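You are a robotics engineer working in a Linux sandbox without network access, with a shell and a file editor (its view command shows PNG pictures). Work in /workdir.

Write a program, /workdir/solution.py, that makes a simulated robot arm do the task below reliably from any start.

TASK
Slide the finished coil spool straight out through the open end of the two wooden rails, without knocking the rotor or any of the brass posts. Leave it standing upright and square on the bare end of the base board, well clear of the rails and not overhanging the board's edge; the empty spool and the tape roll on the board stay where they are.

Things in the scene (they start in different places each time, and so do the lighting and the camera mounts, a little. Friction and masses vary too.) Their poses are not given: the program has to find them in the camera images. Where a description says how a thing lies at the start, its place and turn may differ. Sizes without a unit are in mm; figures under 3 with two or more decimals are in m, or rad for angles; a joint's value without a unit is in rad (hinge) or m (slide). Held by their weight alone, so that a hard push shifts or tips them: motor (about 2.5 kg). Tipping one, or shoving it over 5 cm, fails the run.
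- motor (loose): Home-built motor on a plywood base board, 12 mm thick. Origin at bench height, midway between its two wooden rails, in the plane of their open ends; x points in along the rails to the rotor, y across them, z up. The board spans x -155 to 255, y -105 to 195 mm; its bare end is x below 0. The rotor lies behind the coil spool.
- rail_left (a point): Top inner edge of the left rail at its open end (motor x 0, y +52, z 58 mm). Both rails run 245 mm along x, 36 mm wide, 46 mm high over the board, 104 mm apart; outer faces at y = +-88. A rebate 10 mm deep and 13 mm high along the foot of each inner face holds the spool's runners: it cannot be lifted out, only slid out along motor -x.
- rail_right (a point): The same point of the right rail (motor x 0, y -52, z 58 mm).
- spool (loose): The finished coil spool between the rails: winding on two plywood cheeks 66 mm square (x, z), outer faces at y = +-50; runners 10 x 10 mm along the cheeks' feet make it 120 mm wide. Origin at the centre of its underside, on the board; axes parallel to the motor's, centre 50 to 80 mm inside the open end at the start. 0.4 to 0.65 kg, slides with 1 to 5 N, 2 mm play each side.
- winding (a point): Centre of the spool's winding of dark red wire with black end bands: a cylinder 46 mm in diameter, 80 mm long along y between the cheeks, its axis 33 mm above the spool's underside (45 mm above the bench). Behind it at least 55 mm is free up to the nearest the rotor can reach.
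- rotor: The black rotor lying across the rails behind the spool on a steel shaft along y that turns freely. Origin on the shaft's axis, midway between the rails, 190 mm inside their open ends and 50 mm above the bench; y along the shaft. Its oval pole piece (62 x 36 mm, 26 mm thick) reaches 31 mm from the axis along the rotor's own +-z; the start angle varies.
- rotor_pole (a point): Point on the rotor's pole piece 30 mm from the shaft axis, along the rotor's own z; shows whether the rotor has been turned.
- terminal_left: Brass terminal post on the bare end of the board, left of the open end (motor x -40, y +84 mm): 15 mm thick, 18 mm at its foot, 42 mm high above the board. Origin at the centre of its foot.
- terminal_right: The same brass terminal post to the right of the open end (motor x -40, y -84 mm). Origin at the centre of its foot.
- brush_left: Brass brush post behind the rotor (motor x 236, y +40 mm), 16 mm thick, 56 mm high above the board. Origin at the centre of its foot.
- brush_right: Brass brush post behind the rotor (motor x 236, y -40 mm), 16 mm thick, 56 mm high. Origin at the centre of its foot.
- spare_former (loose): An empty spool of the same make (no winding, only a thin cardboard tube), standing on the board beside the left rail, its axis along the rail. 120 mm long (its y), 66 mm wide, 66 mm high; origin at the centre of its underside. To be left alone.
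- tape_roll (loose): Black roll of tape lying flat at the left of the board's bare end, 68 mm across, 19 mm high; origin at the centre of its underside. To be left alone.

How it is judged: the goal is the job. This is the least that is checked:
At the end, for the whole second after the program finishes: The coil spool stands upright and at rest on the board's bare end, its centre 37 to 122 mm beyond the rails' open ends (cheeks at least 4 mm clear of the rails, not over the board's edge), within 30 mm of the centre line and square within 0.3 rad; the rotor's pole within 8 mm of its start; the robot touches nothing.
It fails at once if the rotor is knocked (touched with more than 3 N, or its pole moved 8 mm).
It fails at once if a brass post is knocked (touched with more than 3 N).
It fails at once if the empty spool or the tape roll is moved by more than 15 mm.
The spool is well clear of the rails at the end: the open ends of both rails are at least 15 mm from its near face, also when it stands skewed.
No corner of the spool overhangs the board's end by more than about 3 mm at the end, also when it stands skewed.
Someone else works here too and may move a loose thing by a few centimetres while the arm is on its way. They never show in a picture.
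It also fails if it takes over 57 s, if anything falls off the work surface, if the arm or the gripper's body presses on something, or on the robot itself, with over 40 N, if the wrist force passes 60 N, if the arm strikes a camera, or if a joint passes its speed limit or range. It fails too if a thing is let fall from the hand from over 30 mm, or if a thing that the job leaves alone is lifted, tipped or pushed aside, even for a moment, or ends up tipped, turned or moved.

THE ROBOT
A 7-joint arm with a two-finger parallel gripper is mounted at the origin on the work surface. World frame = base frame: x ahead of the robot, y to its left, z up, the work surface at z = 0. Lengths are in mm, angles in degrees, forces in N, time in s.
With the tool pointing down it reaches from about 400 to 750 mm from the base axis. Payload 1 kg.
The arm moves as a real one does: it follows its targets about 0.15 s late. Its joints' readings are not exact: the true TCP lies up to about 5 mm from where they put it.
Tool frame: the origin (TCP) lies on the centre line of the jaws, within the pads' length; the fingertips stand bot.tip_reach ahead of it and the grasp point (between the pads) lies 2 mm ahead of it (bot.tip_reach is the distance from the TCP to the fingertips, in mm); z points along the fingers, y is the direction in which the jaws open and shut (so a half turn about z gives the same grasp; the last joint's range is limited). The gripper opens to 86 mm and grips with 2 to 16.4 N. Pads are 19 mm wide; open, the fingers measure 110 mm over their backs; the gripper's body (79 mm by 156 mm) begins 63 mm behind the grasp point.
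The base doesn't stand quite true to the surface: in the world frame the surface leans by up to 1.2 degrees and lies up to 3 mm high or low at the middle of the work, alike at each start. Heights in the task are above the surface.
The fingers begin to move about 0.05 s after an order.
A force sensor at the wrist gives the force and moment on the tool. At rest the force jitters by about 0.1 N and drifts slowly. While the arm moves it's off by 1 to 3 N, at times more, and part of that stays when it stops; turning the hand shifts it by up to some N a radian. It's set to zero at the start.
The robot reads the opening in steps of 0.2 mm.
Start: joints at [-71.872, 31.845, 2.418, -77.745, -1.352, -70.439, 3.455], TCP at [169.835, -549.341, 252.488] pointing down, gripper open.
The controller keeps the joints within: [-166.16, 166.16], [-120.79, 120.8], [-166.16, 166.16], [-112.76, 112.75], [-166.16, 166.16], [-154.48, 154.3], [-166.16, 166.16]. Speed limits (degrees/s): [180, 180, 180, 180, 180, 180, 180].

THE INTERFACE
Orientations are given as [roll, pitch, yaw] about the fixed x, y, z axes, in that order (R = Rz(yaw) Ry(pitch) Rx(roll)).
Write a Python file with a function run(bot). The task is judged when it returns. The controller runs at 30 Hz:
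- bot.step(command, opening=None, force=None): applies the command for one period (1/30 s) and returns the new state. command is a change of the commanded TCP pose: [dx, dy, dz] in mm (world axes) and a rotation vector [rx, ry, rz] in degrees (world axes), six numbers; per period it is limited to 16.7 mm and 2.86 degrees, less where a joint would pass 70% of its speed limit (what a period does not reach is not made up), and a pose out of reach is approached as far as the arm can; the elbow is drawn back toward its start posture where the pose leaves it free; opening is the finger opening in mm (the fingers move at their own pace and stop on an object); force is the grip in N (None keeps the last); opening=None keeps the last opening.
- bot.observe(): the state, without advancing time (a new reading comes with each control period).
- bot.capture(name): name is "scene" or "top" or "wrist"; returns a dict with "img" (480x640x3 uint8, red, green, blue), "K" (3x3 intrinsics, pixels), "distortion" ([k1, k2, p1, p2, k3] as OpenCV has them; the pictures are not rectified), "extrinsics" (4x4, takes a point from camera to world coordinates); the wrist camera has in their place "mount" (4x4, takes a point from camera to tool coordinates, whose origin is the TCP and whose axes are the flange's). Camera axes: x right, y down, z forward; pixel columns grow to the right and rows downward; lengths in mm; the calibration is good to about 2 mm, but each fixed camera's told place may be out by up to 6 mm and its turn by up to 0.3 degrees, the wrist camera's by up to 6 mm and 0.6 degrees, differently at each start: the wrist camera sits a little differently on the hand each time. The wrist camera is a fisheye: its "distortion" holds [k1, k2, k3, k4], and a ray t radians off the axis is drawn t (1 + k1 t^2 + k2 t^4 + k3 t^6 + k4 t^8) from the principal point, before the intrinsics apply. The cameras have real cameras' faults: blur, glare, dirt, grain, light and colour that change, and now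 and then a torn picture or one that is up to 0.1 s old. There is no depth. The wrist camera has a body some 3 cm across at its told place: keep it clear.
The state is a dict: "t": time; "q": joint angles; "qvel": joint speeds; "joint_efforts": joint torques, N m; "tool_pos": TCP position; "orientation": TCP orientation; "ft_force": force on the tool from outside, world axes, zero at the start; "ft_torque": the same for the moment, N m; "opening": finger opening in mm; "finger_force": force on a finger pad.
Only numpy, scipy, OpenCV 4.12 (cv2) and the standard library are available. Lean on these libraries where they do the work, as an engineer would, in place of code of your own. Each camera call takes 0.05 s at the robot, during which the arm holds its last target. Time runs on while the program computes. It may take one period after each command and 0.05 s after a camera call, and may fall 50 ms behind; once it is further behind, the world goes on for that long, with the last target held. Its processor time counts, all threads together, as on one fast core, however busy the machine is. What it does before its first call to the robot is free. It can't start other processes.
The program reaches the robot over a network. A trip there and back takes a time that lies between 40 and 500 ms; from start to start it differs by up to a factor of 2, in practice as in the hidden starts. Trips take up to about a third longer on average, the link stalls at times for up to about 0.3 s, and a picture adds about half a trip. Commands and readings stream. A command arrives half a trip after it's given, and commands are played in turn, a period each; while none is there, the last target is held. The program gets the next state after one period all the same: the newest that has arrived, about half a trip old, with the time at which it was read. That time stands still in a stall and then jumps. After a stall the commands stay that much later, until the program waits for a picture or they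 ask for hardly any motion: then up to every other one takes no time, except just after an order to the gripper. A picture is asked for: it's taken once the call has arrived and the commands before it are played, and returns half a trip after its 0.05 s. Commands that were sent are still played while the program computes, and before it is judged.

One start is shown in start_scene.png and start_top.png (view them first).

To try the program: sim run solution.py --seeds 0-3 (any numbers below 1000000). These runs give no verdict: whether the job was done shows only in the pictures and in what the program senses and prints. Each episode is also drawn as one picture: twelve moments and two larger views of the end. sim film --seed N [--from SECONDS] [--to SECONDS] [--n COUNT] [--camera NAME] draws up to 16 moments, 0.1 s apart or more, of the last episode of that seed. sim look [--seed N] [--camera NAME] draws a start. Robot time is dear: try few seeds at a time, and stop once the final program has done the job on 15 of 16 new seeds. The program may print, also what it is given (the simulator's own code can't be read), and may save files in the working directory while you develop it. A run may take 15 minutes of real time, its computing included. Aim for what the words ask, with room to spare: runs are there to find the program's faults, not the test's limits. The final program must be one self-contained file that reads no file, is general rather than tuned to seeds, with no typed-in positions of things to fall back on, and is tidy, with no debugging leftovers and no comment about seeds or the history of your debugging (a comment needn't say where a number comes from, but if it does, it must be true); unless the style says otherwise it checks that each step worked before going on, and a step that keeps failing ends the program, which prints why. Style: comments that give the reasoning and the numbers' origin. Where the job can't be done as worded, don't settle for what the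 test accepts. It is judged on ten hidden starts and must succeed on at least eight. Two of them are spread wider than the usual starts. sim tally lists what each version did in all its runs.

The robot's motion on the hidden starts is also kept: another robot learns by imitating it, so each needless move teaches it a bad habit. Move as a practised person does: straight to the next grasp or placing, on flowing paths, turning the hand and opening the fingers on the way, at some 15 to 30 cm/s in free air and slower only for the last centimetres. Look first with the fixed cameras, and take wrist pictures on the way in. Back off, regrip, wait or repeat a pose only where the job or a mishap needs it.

View /workdir/start_scene.png

View /workdir/start_top.png

```bash
cd /workdir; ls -la; sim --help; sim run --help; sim look --help; sim film --help; nproc; python -V
```

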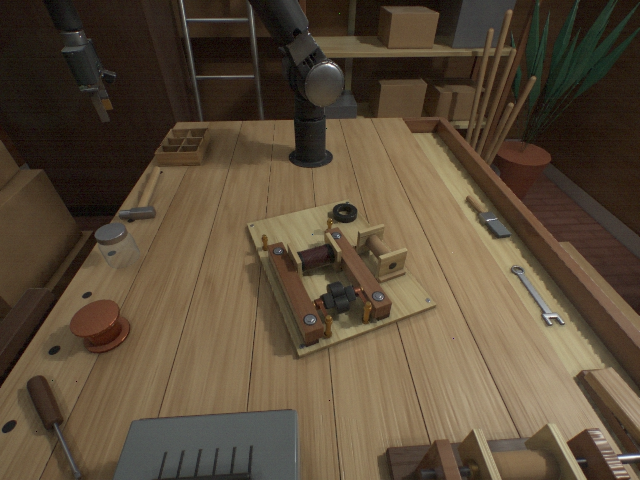

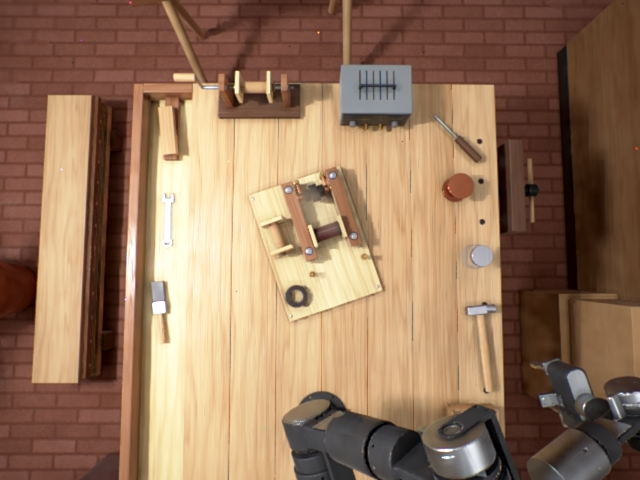

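```text
total 824
drwxr-xr-x  3 agent agent   4096 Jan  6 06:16 .
drwxr-xr-x 23 root  root    4096 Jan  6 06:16 ..
drwxr-xr-x  2 agent agent   4096 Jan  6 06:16 pics
-rw-r--r--  1 agent agent 479377 Jan  1  1970 start_scene.png
-rw-r--r--  1 agent agent 346900 Jan  1  1970 start_top.png
usage: sim [-h] {run,look,film,tally} ...

positional arguments:
  {run,look,film,tally}

options:
  -h, --help            show this help message and exit
usage: sim run [-h] [--seeds SEEDS] [--film] program

positional arguments:
  program

options:
  -h, --help     show this help message and exit
  --seeds SEEDS
  --film
usage: sim look [-h] [--seed SEED] [--camera CAMERA]

options:
  -h, --help       show this help message and exit
  --seed SEED
  --camera CAMERA
usage: sim film [-h] [--seed SEED] [--from START] [--to STOP] [--n N]
                [--camera CAMERA]

options:
  -h, --help       show this help message and exit
  --seed SEED
  --from START
  --to STOP
  --n N
  --camera CAMERA
4
Python 3.13.15
```

```bash
cd /workdir; cat > probe.py <<'E'
import numpy as np, pickle, time
def run(bot):
    s=bot.observe(); print(s, bot.tip_reach, [a for a in dir(bot) if not a.startswith('_')])
    out={}
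    for n in ('top','scene','wrist'):
        c=bot.capture(n); out[n]=c
        print(n,{k:(np.round(v,4).tolist() if k!='img' else None) for k,v in c.items()}, bot.observe()['t'])
    pickle.dump(out,open('data/p_%d.pkl'%(time.time()*1000),'wb'))
E
mkdir -p data; sim run probe.py --seeds 0-1; for s in 2 3; do sim look --seed $s; done; ls pics data; python -c "import cv2,scipy,matplotlib"
```

```text
seed 0: ran (2.18 s)
  peaks (forces smoothed over 0.04 s; joint_speed as a share of its limit): {'wrist_N': 0.2, 'joint_speed': 0.0}
  printed:
    {'t': 0.0, 'q': array([-71.89557397,  31.84834941,   2.49056539, -78.23151894,
            -1.24570591, -70.43155651,   3.45765042]), 'qvel': array([-0.23556056, -0.02511788, -0.14168115,  0.01268022, -0.0530957 ,
           -0.01546381,  0.00488591]), 'joint_efforts': array([ 2.58641862e-01, -4.01868070e+01, -1.61340032e+00,  8.95710152e+00,
           -6.04944796e-01, -1.14274587e-01,  5.26980918e-03]), 'tool_pos': array([ 169.58325144, -545.82613767,  249.50130134]), 'orientation': array([-179.88559769,    0.48951483,  -72.80899151]), 'ft_force': array([0., 0., 0.]), 'ft_torque': array([-0.00168512, -0.00109   , -0.00253469]), 'finger_force': 0.0, 'opening': 85.51100000000001} 14.0 ['Unreachable', 'capture', 'observe', 'step', 'tip_reach']
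    top {'img': None, 'K': [[390.05, 0.0, 321.43], [0.0, 389.66, 240.47], [0.0, 0.0, 1.0]], 'distortion': [-0.0533, 0.0613, 0.0001, 0.0002, -0.0203], 'extrinsics': [[0.0111, -0.9956, 0.0932, 442.141], [-0.9999, -0.0117, -0.0058, -0.5393], [0.0069, -0.0931, -0.9956, 1228.4486], [0.0, 0.0, 0.0, 1.0]]} 0.2083
    scene {'img': None, 'K': [[330.2667, 0.0, 319.5], [0.0, 330.2667, 239.5], [0.0, 0.0, 1.0]], 'distortion': [-0.0033, 0.0014, 0.0, 0.0, 0.0], 'extrinsics': [[0.1081, 0.6679, -0.7364, 1078.8972], [0.9941, -0.0736, 0.0791, -70.3294], [-0.0014, -0.7406, -0.6719, 561.8679], [0.0, 0.0, 0.0, 1.0]]} 0.5417
    wrist {'img': None, 'K': [[213.93, 0.0, 331.86], [0.0, 214.3, 243.31], [0.0, 0.0, 1.0]], 'distortion': [-0.0182, -0.0066, 0.0014, -0.0001], 'mount': [[-0.0004, -0.9593, -0.2823, 74.5081], [1.0, -0.0006, 0.0004, -22.0173], [-0.0005, -0.2823, 0.9593, -130.2439], [0.0, 0.0, 0.0, 1.0]]} 0.8083
seed 1: ran (1.81 s)
  peaks (forces smoothed over 0.04 s; joint_speed as a share of its limit): {'wrist_N': 0.2, 'joint_speed': 0.0}
  printed:
    {'t': 0.0, 'q': array([-71.89380987,  31.84996613,   2.48810519, -78.23327491,
            -1.24520757, -70.42689035,   3.45416354]), 'qvel': array([-0.23041037, -0.01203824, -0.0744869 ,  0.0431485 , -0.04867474,
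           -0.04219732,  0.01497607]), 'joint_efforts': array([ 2.59346417e-01, -4.01815645e+01, -1.61088003e+00,  8.96334220e+00,
           -6.00274793e-01, -1.12261078e-01,  5.18772484e-03]), 'tool_pos': array([ 169.58460476, -545.83269056,  249.47687037]), 'orientation': array([-179.88623605,    0.48822776,  -72.80597819]), 'ft_force': array([0., 0., 0.]), 'ft_torque': array([ 0.00250125, -0.00572275,  0.00169313]), 'finger_force': 0.0, 'opening': 85.51100000000001} 14.0 ['Unreachable', 'capture', 'observe', 'step', 'tip_reach']
    top {'img': None, 'K': [[390.05, 0.0, 321.43], [0.0, 389.66, 240.47], [0.0, 0.0, 1.0]], 'distortion': [-0.0533, 0.0613, 0.0001, 0.0002, -0.0203], 'extrinsics': [[0.0145, -0.9952, 0.0967, 441.36], [-0.9994, -0.0176, -0.0313, 20.0016], [0.0328, -0.0962, -0.9948, 1210.1887], [0.0, 0.0, 0.0, 1.0]]} 0.125
    scene {'img': None, 'K': [[330.2667, 0.0, 319.5], [0.0, 330.2667, 239.5], [0.0, 0.0, 1.0]], 'distortion': [-0.0033, 0.0014, 0.0, 0.0, 0.0], 'extrinsics': [[0.0925, 0.7044, -0.7038, 1063.0513], [0.9955, -0.0808, 0.0499, -49.5782], [-0.0217, -0.7052, -0.7087, 562.2744], [0.0, 0.0, 0.0, 1.0]]} 0.3083
    wrist {'img': None, 'K': [[213.93, 0.0, 331.86], [0.0, 214.3, 243.31], [0.0, 0.0, 1.0]], 'distortion': [-0.0182, -0.0066, 0.0014, -0.0001], 'mount': [[-0.0004, -0.9593, -0.2823, 74.5087], [1.0, -0.0006, 0.0004, -22.0213], [-0.0005, -0.2823, 0.9593, -130.2491], [0.0, 0.0, 0.0, 1.0]]} 0.4667
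2 run
picture: /workdir/pics/look_1.png
picture: /workdir/pics/look_2.png
data:
p_1799216222968.pkl
p_1799216223844.pkl

pics:
look_1.png
look_2.png
Traceback (most recent call last):
  File "<string>", line 1, in <module>
    import cv2,scipy,matplotlib
ModuleNotFoundError: No module named 'matplotlib'
```

View /workdir/pics/look_1.png

```bash
cd /workdir; cat > v.py <<'E'
import pickle,glob,cv2,numpy as np
rows=[]
for f in sorted(glob.glob('data/p_*')):
    d=pickle.load(open(f,'rb'))
    rows.append(np.hstack([d[n]['img'] for n in ('top','scene','wrist')]))
cv2.imwrite('v.png',np.vstack(rows)[...,::-1])
E
python v.py; sim look --seed 4 --camera top; sim tally
```

View /workdir/v.png

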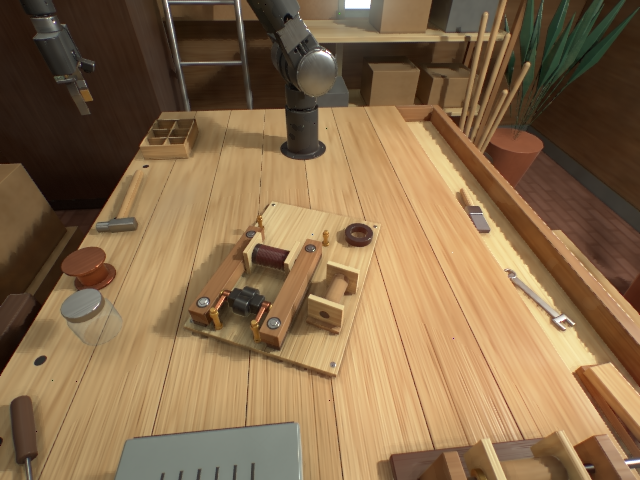

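```text
picture: /workdir/pics/look_3.png
version 1, probe.py: 2 runs, on seeds 0-1; peak wrist force 0 N, highest fall 0 mm, largest shift of a thing to be left alone 0 mm
The program as it stands hasn't run.
```

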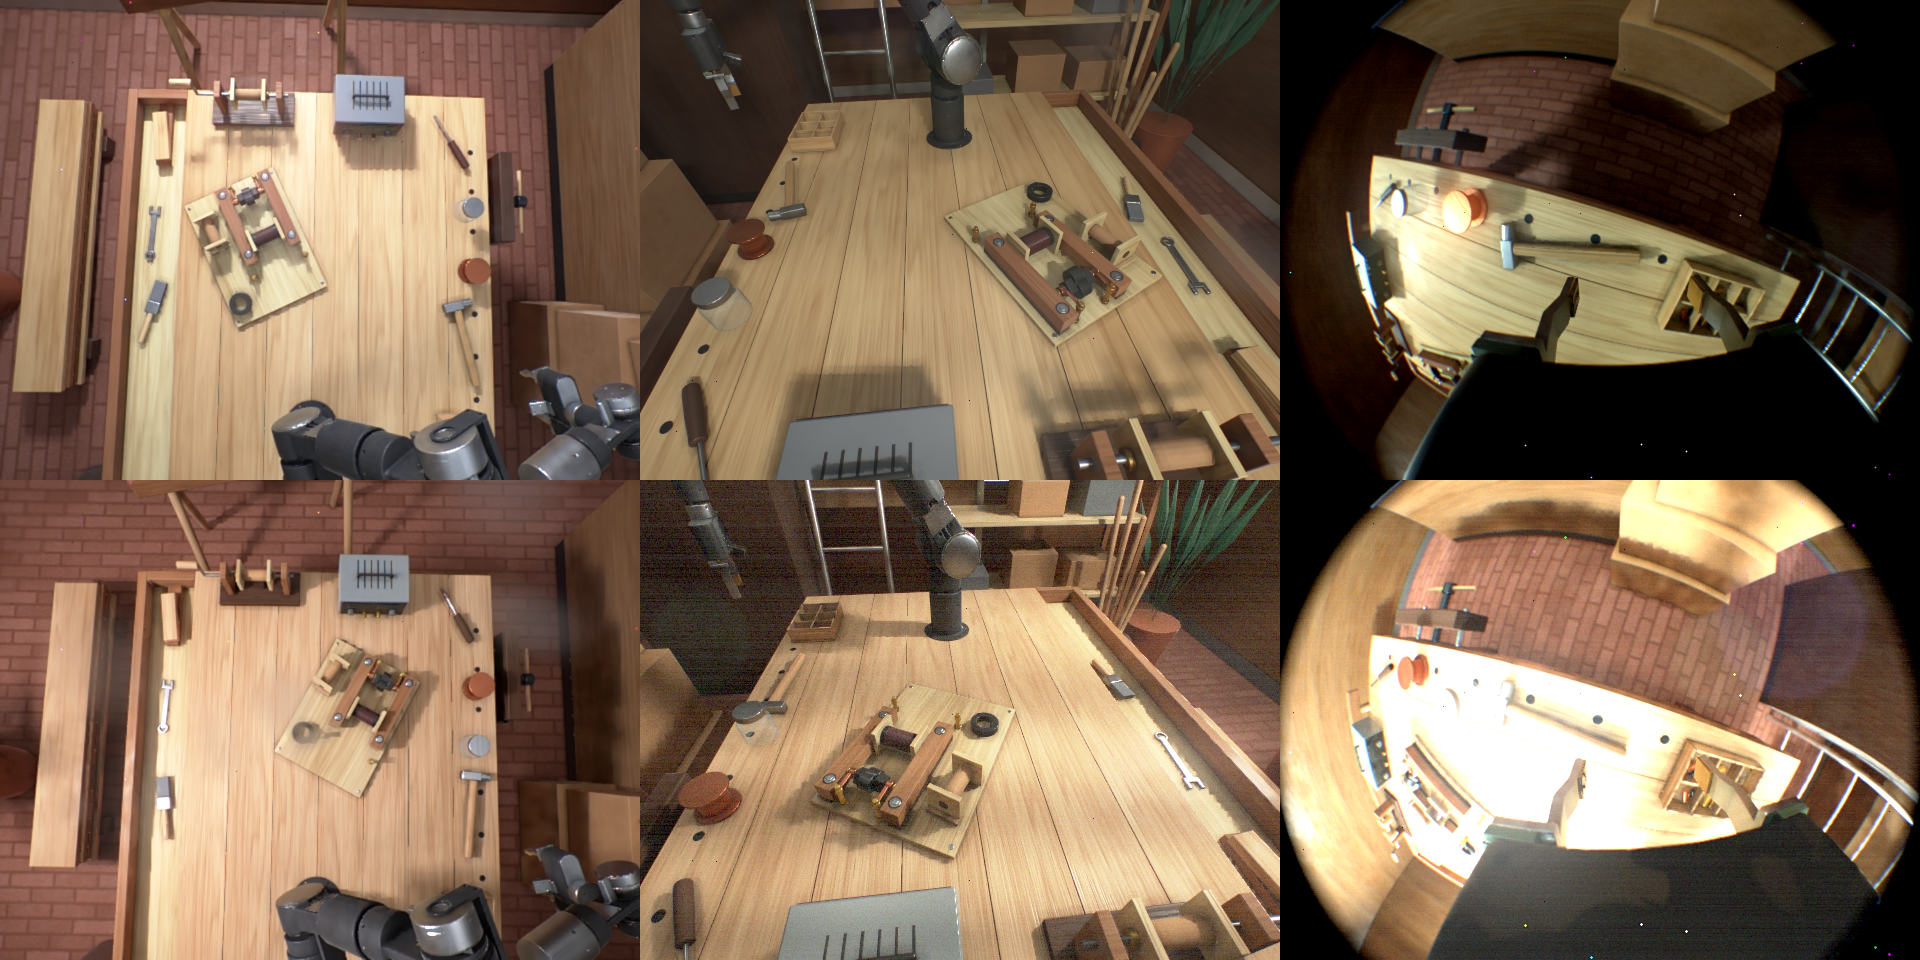

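```bash
cd /workdir; cat > v.py <<'E'
import pickle,glob,cv2,numpy as np
rows=[]
for f,c0 in zip(sorted(glob.glob('data/p_*')),[(560,170),(540,-100)]):
    d=pickle.load(open(f,'rb')); r=[]
    for n in ('top','scene'):
        c=d[n]; T=np.linalg.inv(c['extrinsics'])
        u=np.arange(900)/1.6-281
        X,Y=np.meshgrid(c0[0]-u,c0[1]-u,indexing='ij')
        P=np.stack([X,Y,X*0+58],-1).reshape(-1,3)@T[:3,:3].T+T[:3,3]
        uv=cv2.projectPoints(P,np.zeros(3),np.zeros(3),np.array(c['K']),np.array(c['distortion']))[0].reshape(900,900,2).astype('f4')
        r.append(cv2.remap(c['img'],uv,None,cv2.INTER_CUBIC))
    rows.append(np.hstack(r))
cv2.imwrite('v.png',np.vstack(rows)[...,::-1])
E
python v.py
```

View /workdir/v.png

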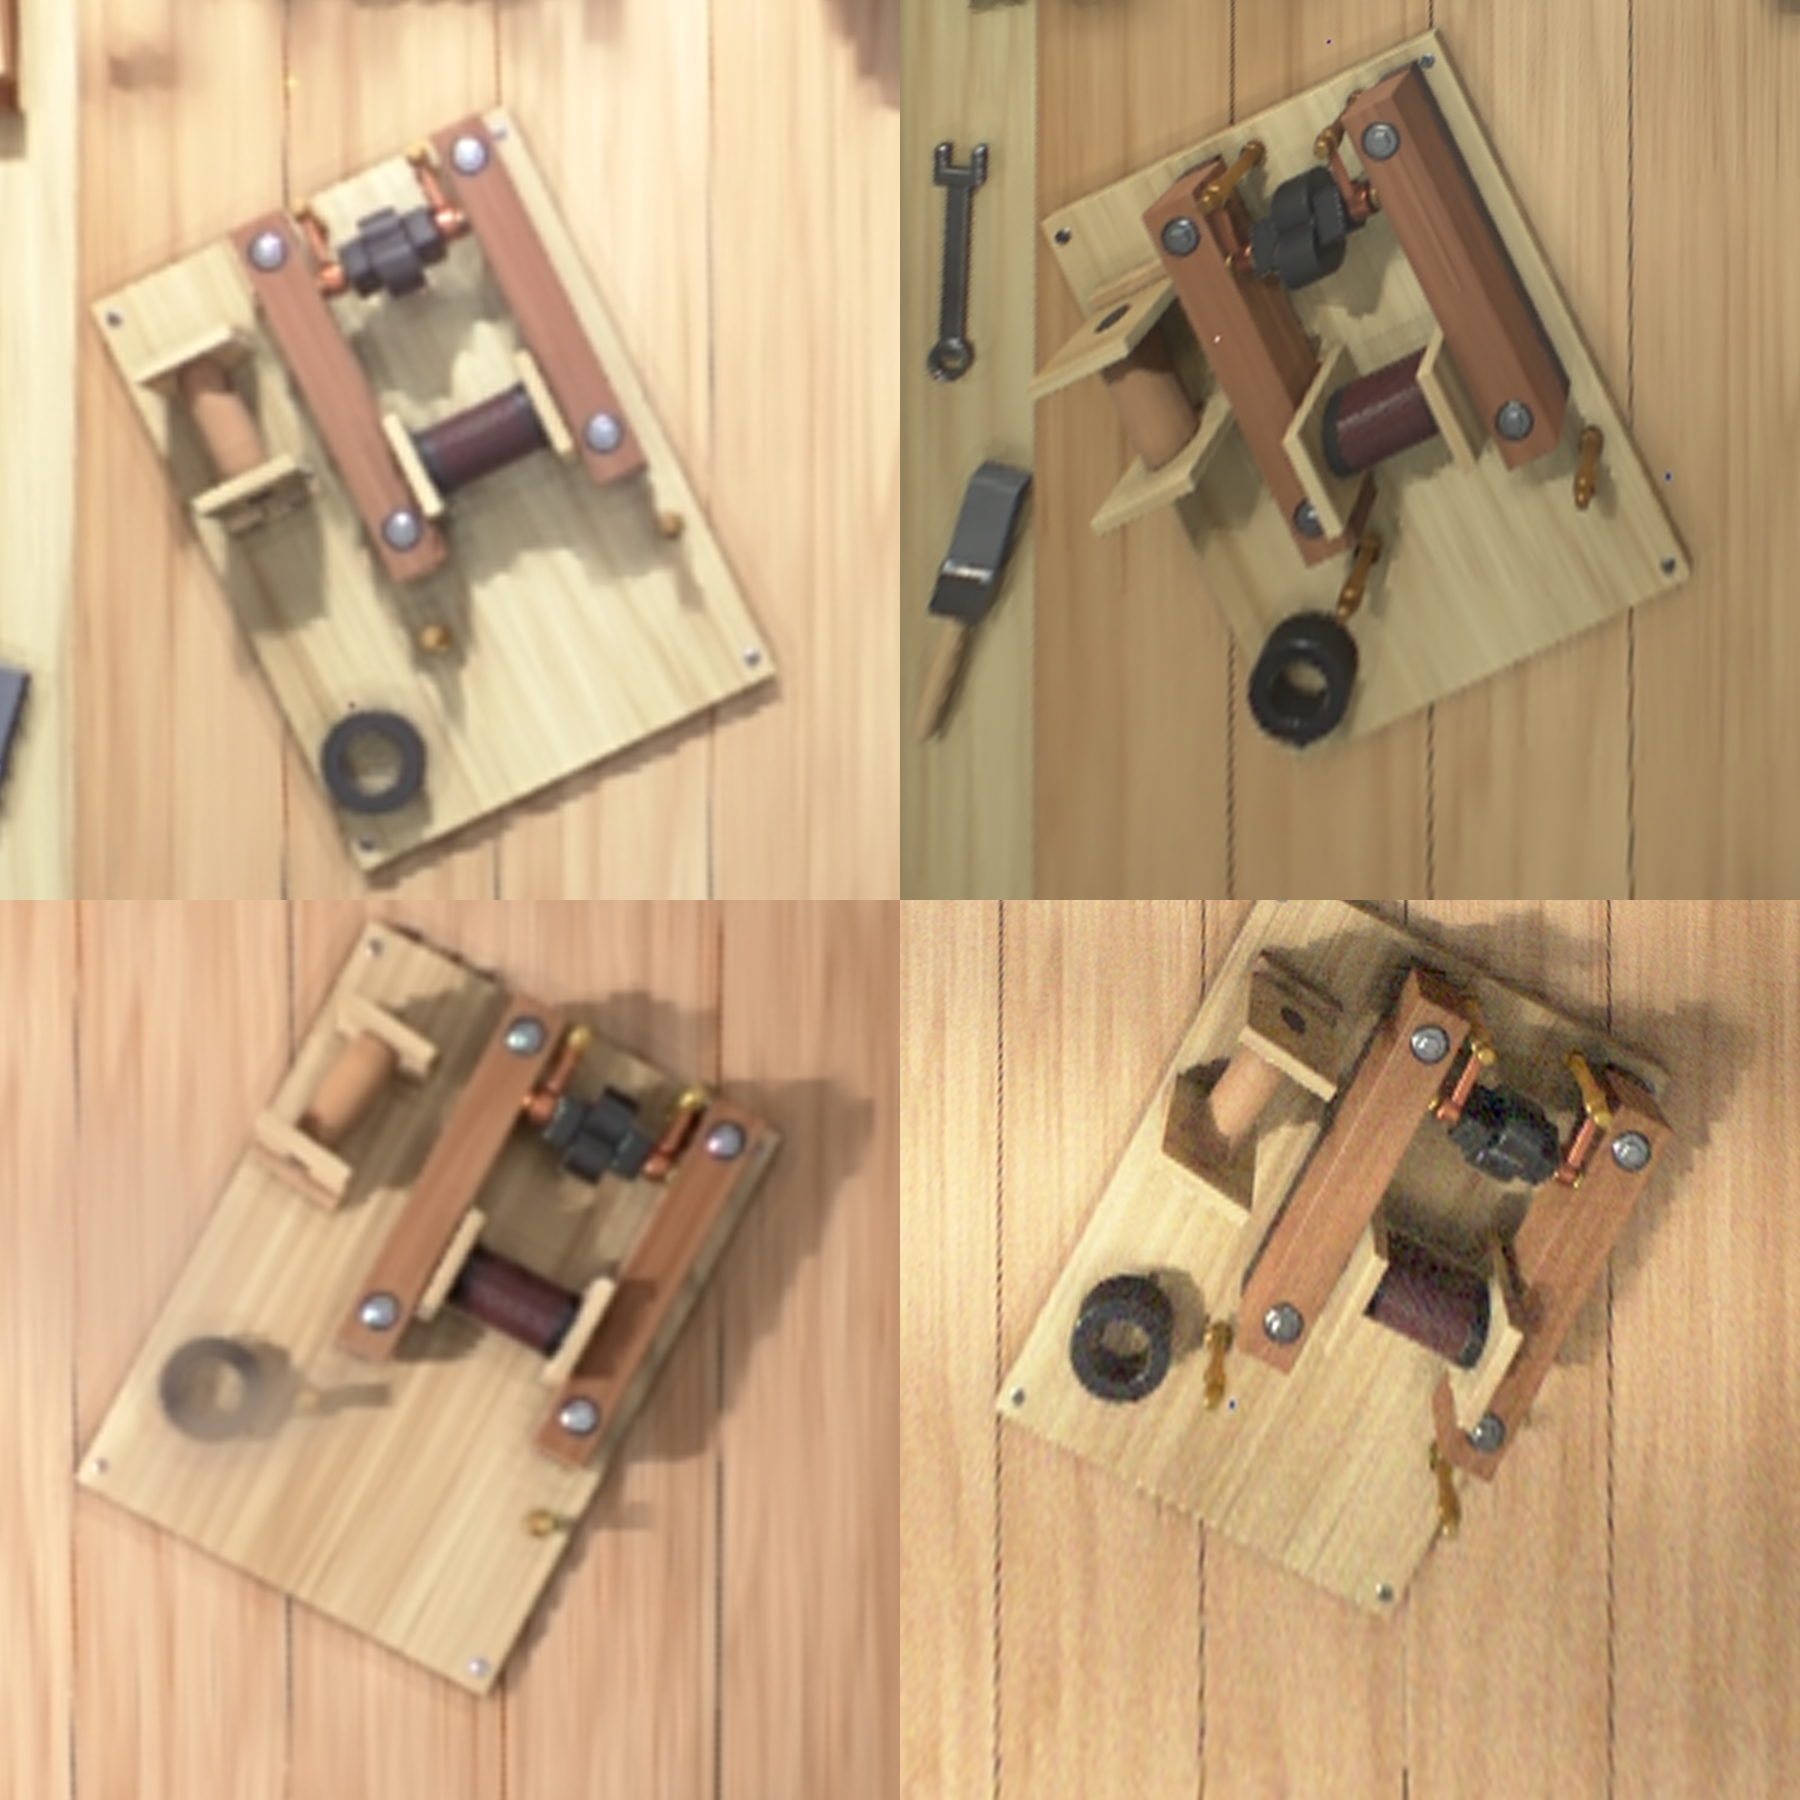

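```bash
cd /workdir; cat > coarse.py <<'E'
import numpy as np, cv2
from scipy.spatial.transform import Rotation as Rot
cv2.setNumThreads(1)
class View:
    def __init__(s, shot, tool=None):
        s.img=shot['img']; s.K=np.array(shot['K'],float); s.D=np.array(shot['distortion'],float)
        s.fish='mount' in shot
        s.T=tool@np.array(shot['mount']) if s.fish else np.array(shot['extrinsics'])
    def project(s,P):
        c=((P.reshape(-1,3)-s.T[:3,3])@s.T[:3,:3])
        z=np.zeros(3)
        if s.fish: uv=cv2.fisheye.projectPoints(c[None],z,z,s.K,s.D)[0]
        else: uv=cv2.projectPoints(c,z,z,s.K,s.D)[0]
        return uv.reshape(P.shape[:-1]+(2,))
CELL=4.
def feats(img):
    l=np.log(img.astype('f4')+12)
    return [l[...,0]-l[...,1], l[...,2]-l[...,0], l[...,1]]
def templates(yaw):
    u=(np.arange(81*2)-80.5)*CELL/2
    X,Y=np.meshgrid(u,u,indexing='ij')
    c,s=np.cos(yaw),np.sin(yaw)
    x=c*X+s*Y+122.5; y=np.abs(-s*X+c*Y)
    inside=(x>-15)&(x<255)&(y<103)
    rail=(x>0)&(x<245)&(y>52)&(y<88)
    screw=(np.hypot(x-27,y-70)<11)|(np.hypot(x-218,y-70)<11)
    rotor=(abs(x-190)<20)&(y<30)
    wind=(abs(x-65)<23)&(y<40)
    out=[]
    for t in (1.*(rail&~screw)+.7*wind-.5*rotor-.5*screw, 1.*screw+.6*rotor, -1.*rotor-1.*wind-.3*rail):
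        t=(t-t[inside].mean())*inside
        t=cv2.resize(t.astype('f4'),None,fx=.5,fy=.5,interpolation=cv2.INTER_AREA)
        out.append(t/np.linalg.norm(t))
    return out
YAWS=np.radians(np.arange(-88,89,4.))
TP=[templates(a) for a in YAWS]
def coarse(views):
    xs=np.arange(250,950,CELL); ys=np.arange(-480,480,CELL)
    X,Y=np.meshgrid(xs,ys,indexing='ij')
    F=0
    for v in views:
        uv=v.project(np.stack([X,Y,X*0+58],-1)).astype('f4')
        f=np.array(feats(cv2.remap(cv2.GaussianBlur(v.img,(0,0),.7),uv,None,cv2.INTER_LINEAR,borderMode=cv2.BORDER_REPLICATE)))
        F=F+f
    sc=np.array([sum(cv2.matchTemplate(f,t,cv2.TM_CCOEFF_NORMED) for f,t in zip(F,T)) for T in TP])
    k,i,j=np.unravel_index(sc.argmax(),sc.shape)
    a=YAWS[k]; best=sc.max()
    sc[:,max(i-8,0):i+9,max(j-8,0):j+9]=0
    return np.array([xs[i+40]-122.5*np.cos(a),ys[j+40]-122.5*np.sin(a),a]),best,sc.max()
if __name__=='__main__':
    import pickle,glob,time
    for f in sorted(glob.glob('data/*.pkl')):
        d=pickle.load(open(f,'rb'))
        for ns in (['top'],['scene'],['top','scene']):
            t=time.time();p,b,b2=coarse([View(d[n]) for n in ns]); print(f,ns,p[:2].round(),np.degrees(p[2]).round(),round(b,2),round(b2,2),round(time.time()-t,2))
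E
python coarse.py
```

```text
data/p_1799216222968.pkl ['top'] [510. 126.] 24.0 1.39 0.7 0.14
data/p_1799216222968.pkl ['scene'] [526. 122.] 24.0 1.32 0.76 0.14
data/p_1799216222968.pkl ['top', 'scene'] [518. 126.] 24.0 1.39 0.63 0.16
data/p_1799216223844.pkl ['top'] [ 510. -106.] -28.0 1.6 0.8 0.08
data/p_1799216223844.pkl ['scene'] [ 506. -110.] -28.0 1.15 0.66 0.09
data/p_1799216223844.pkl ['top', 'scene'] [ 510. -106.] -28.0 1.47 0.73 0.12
```

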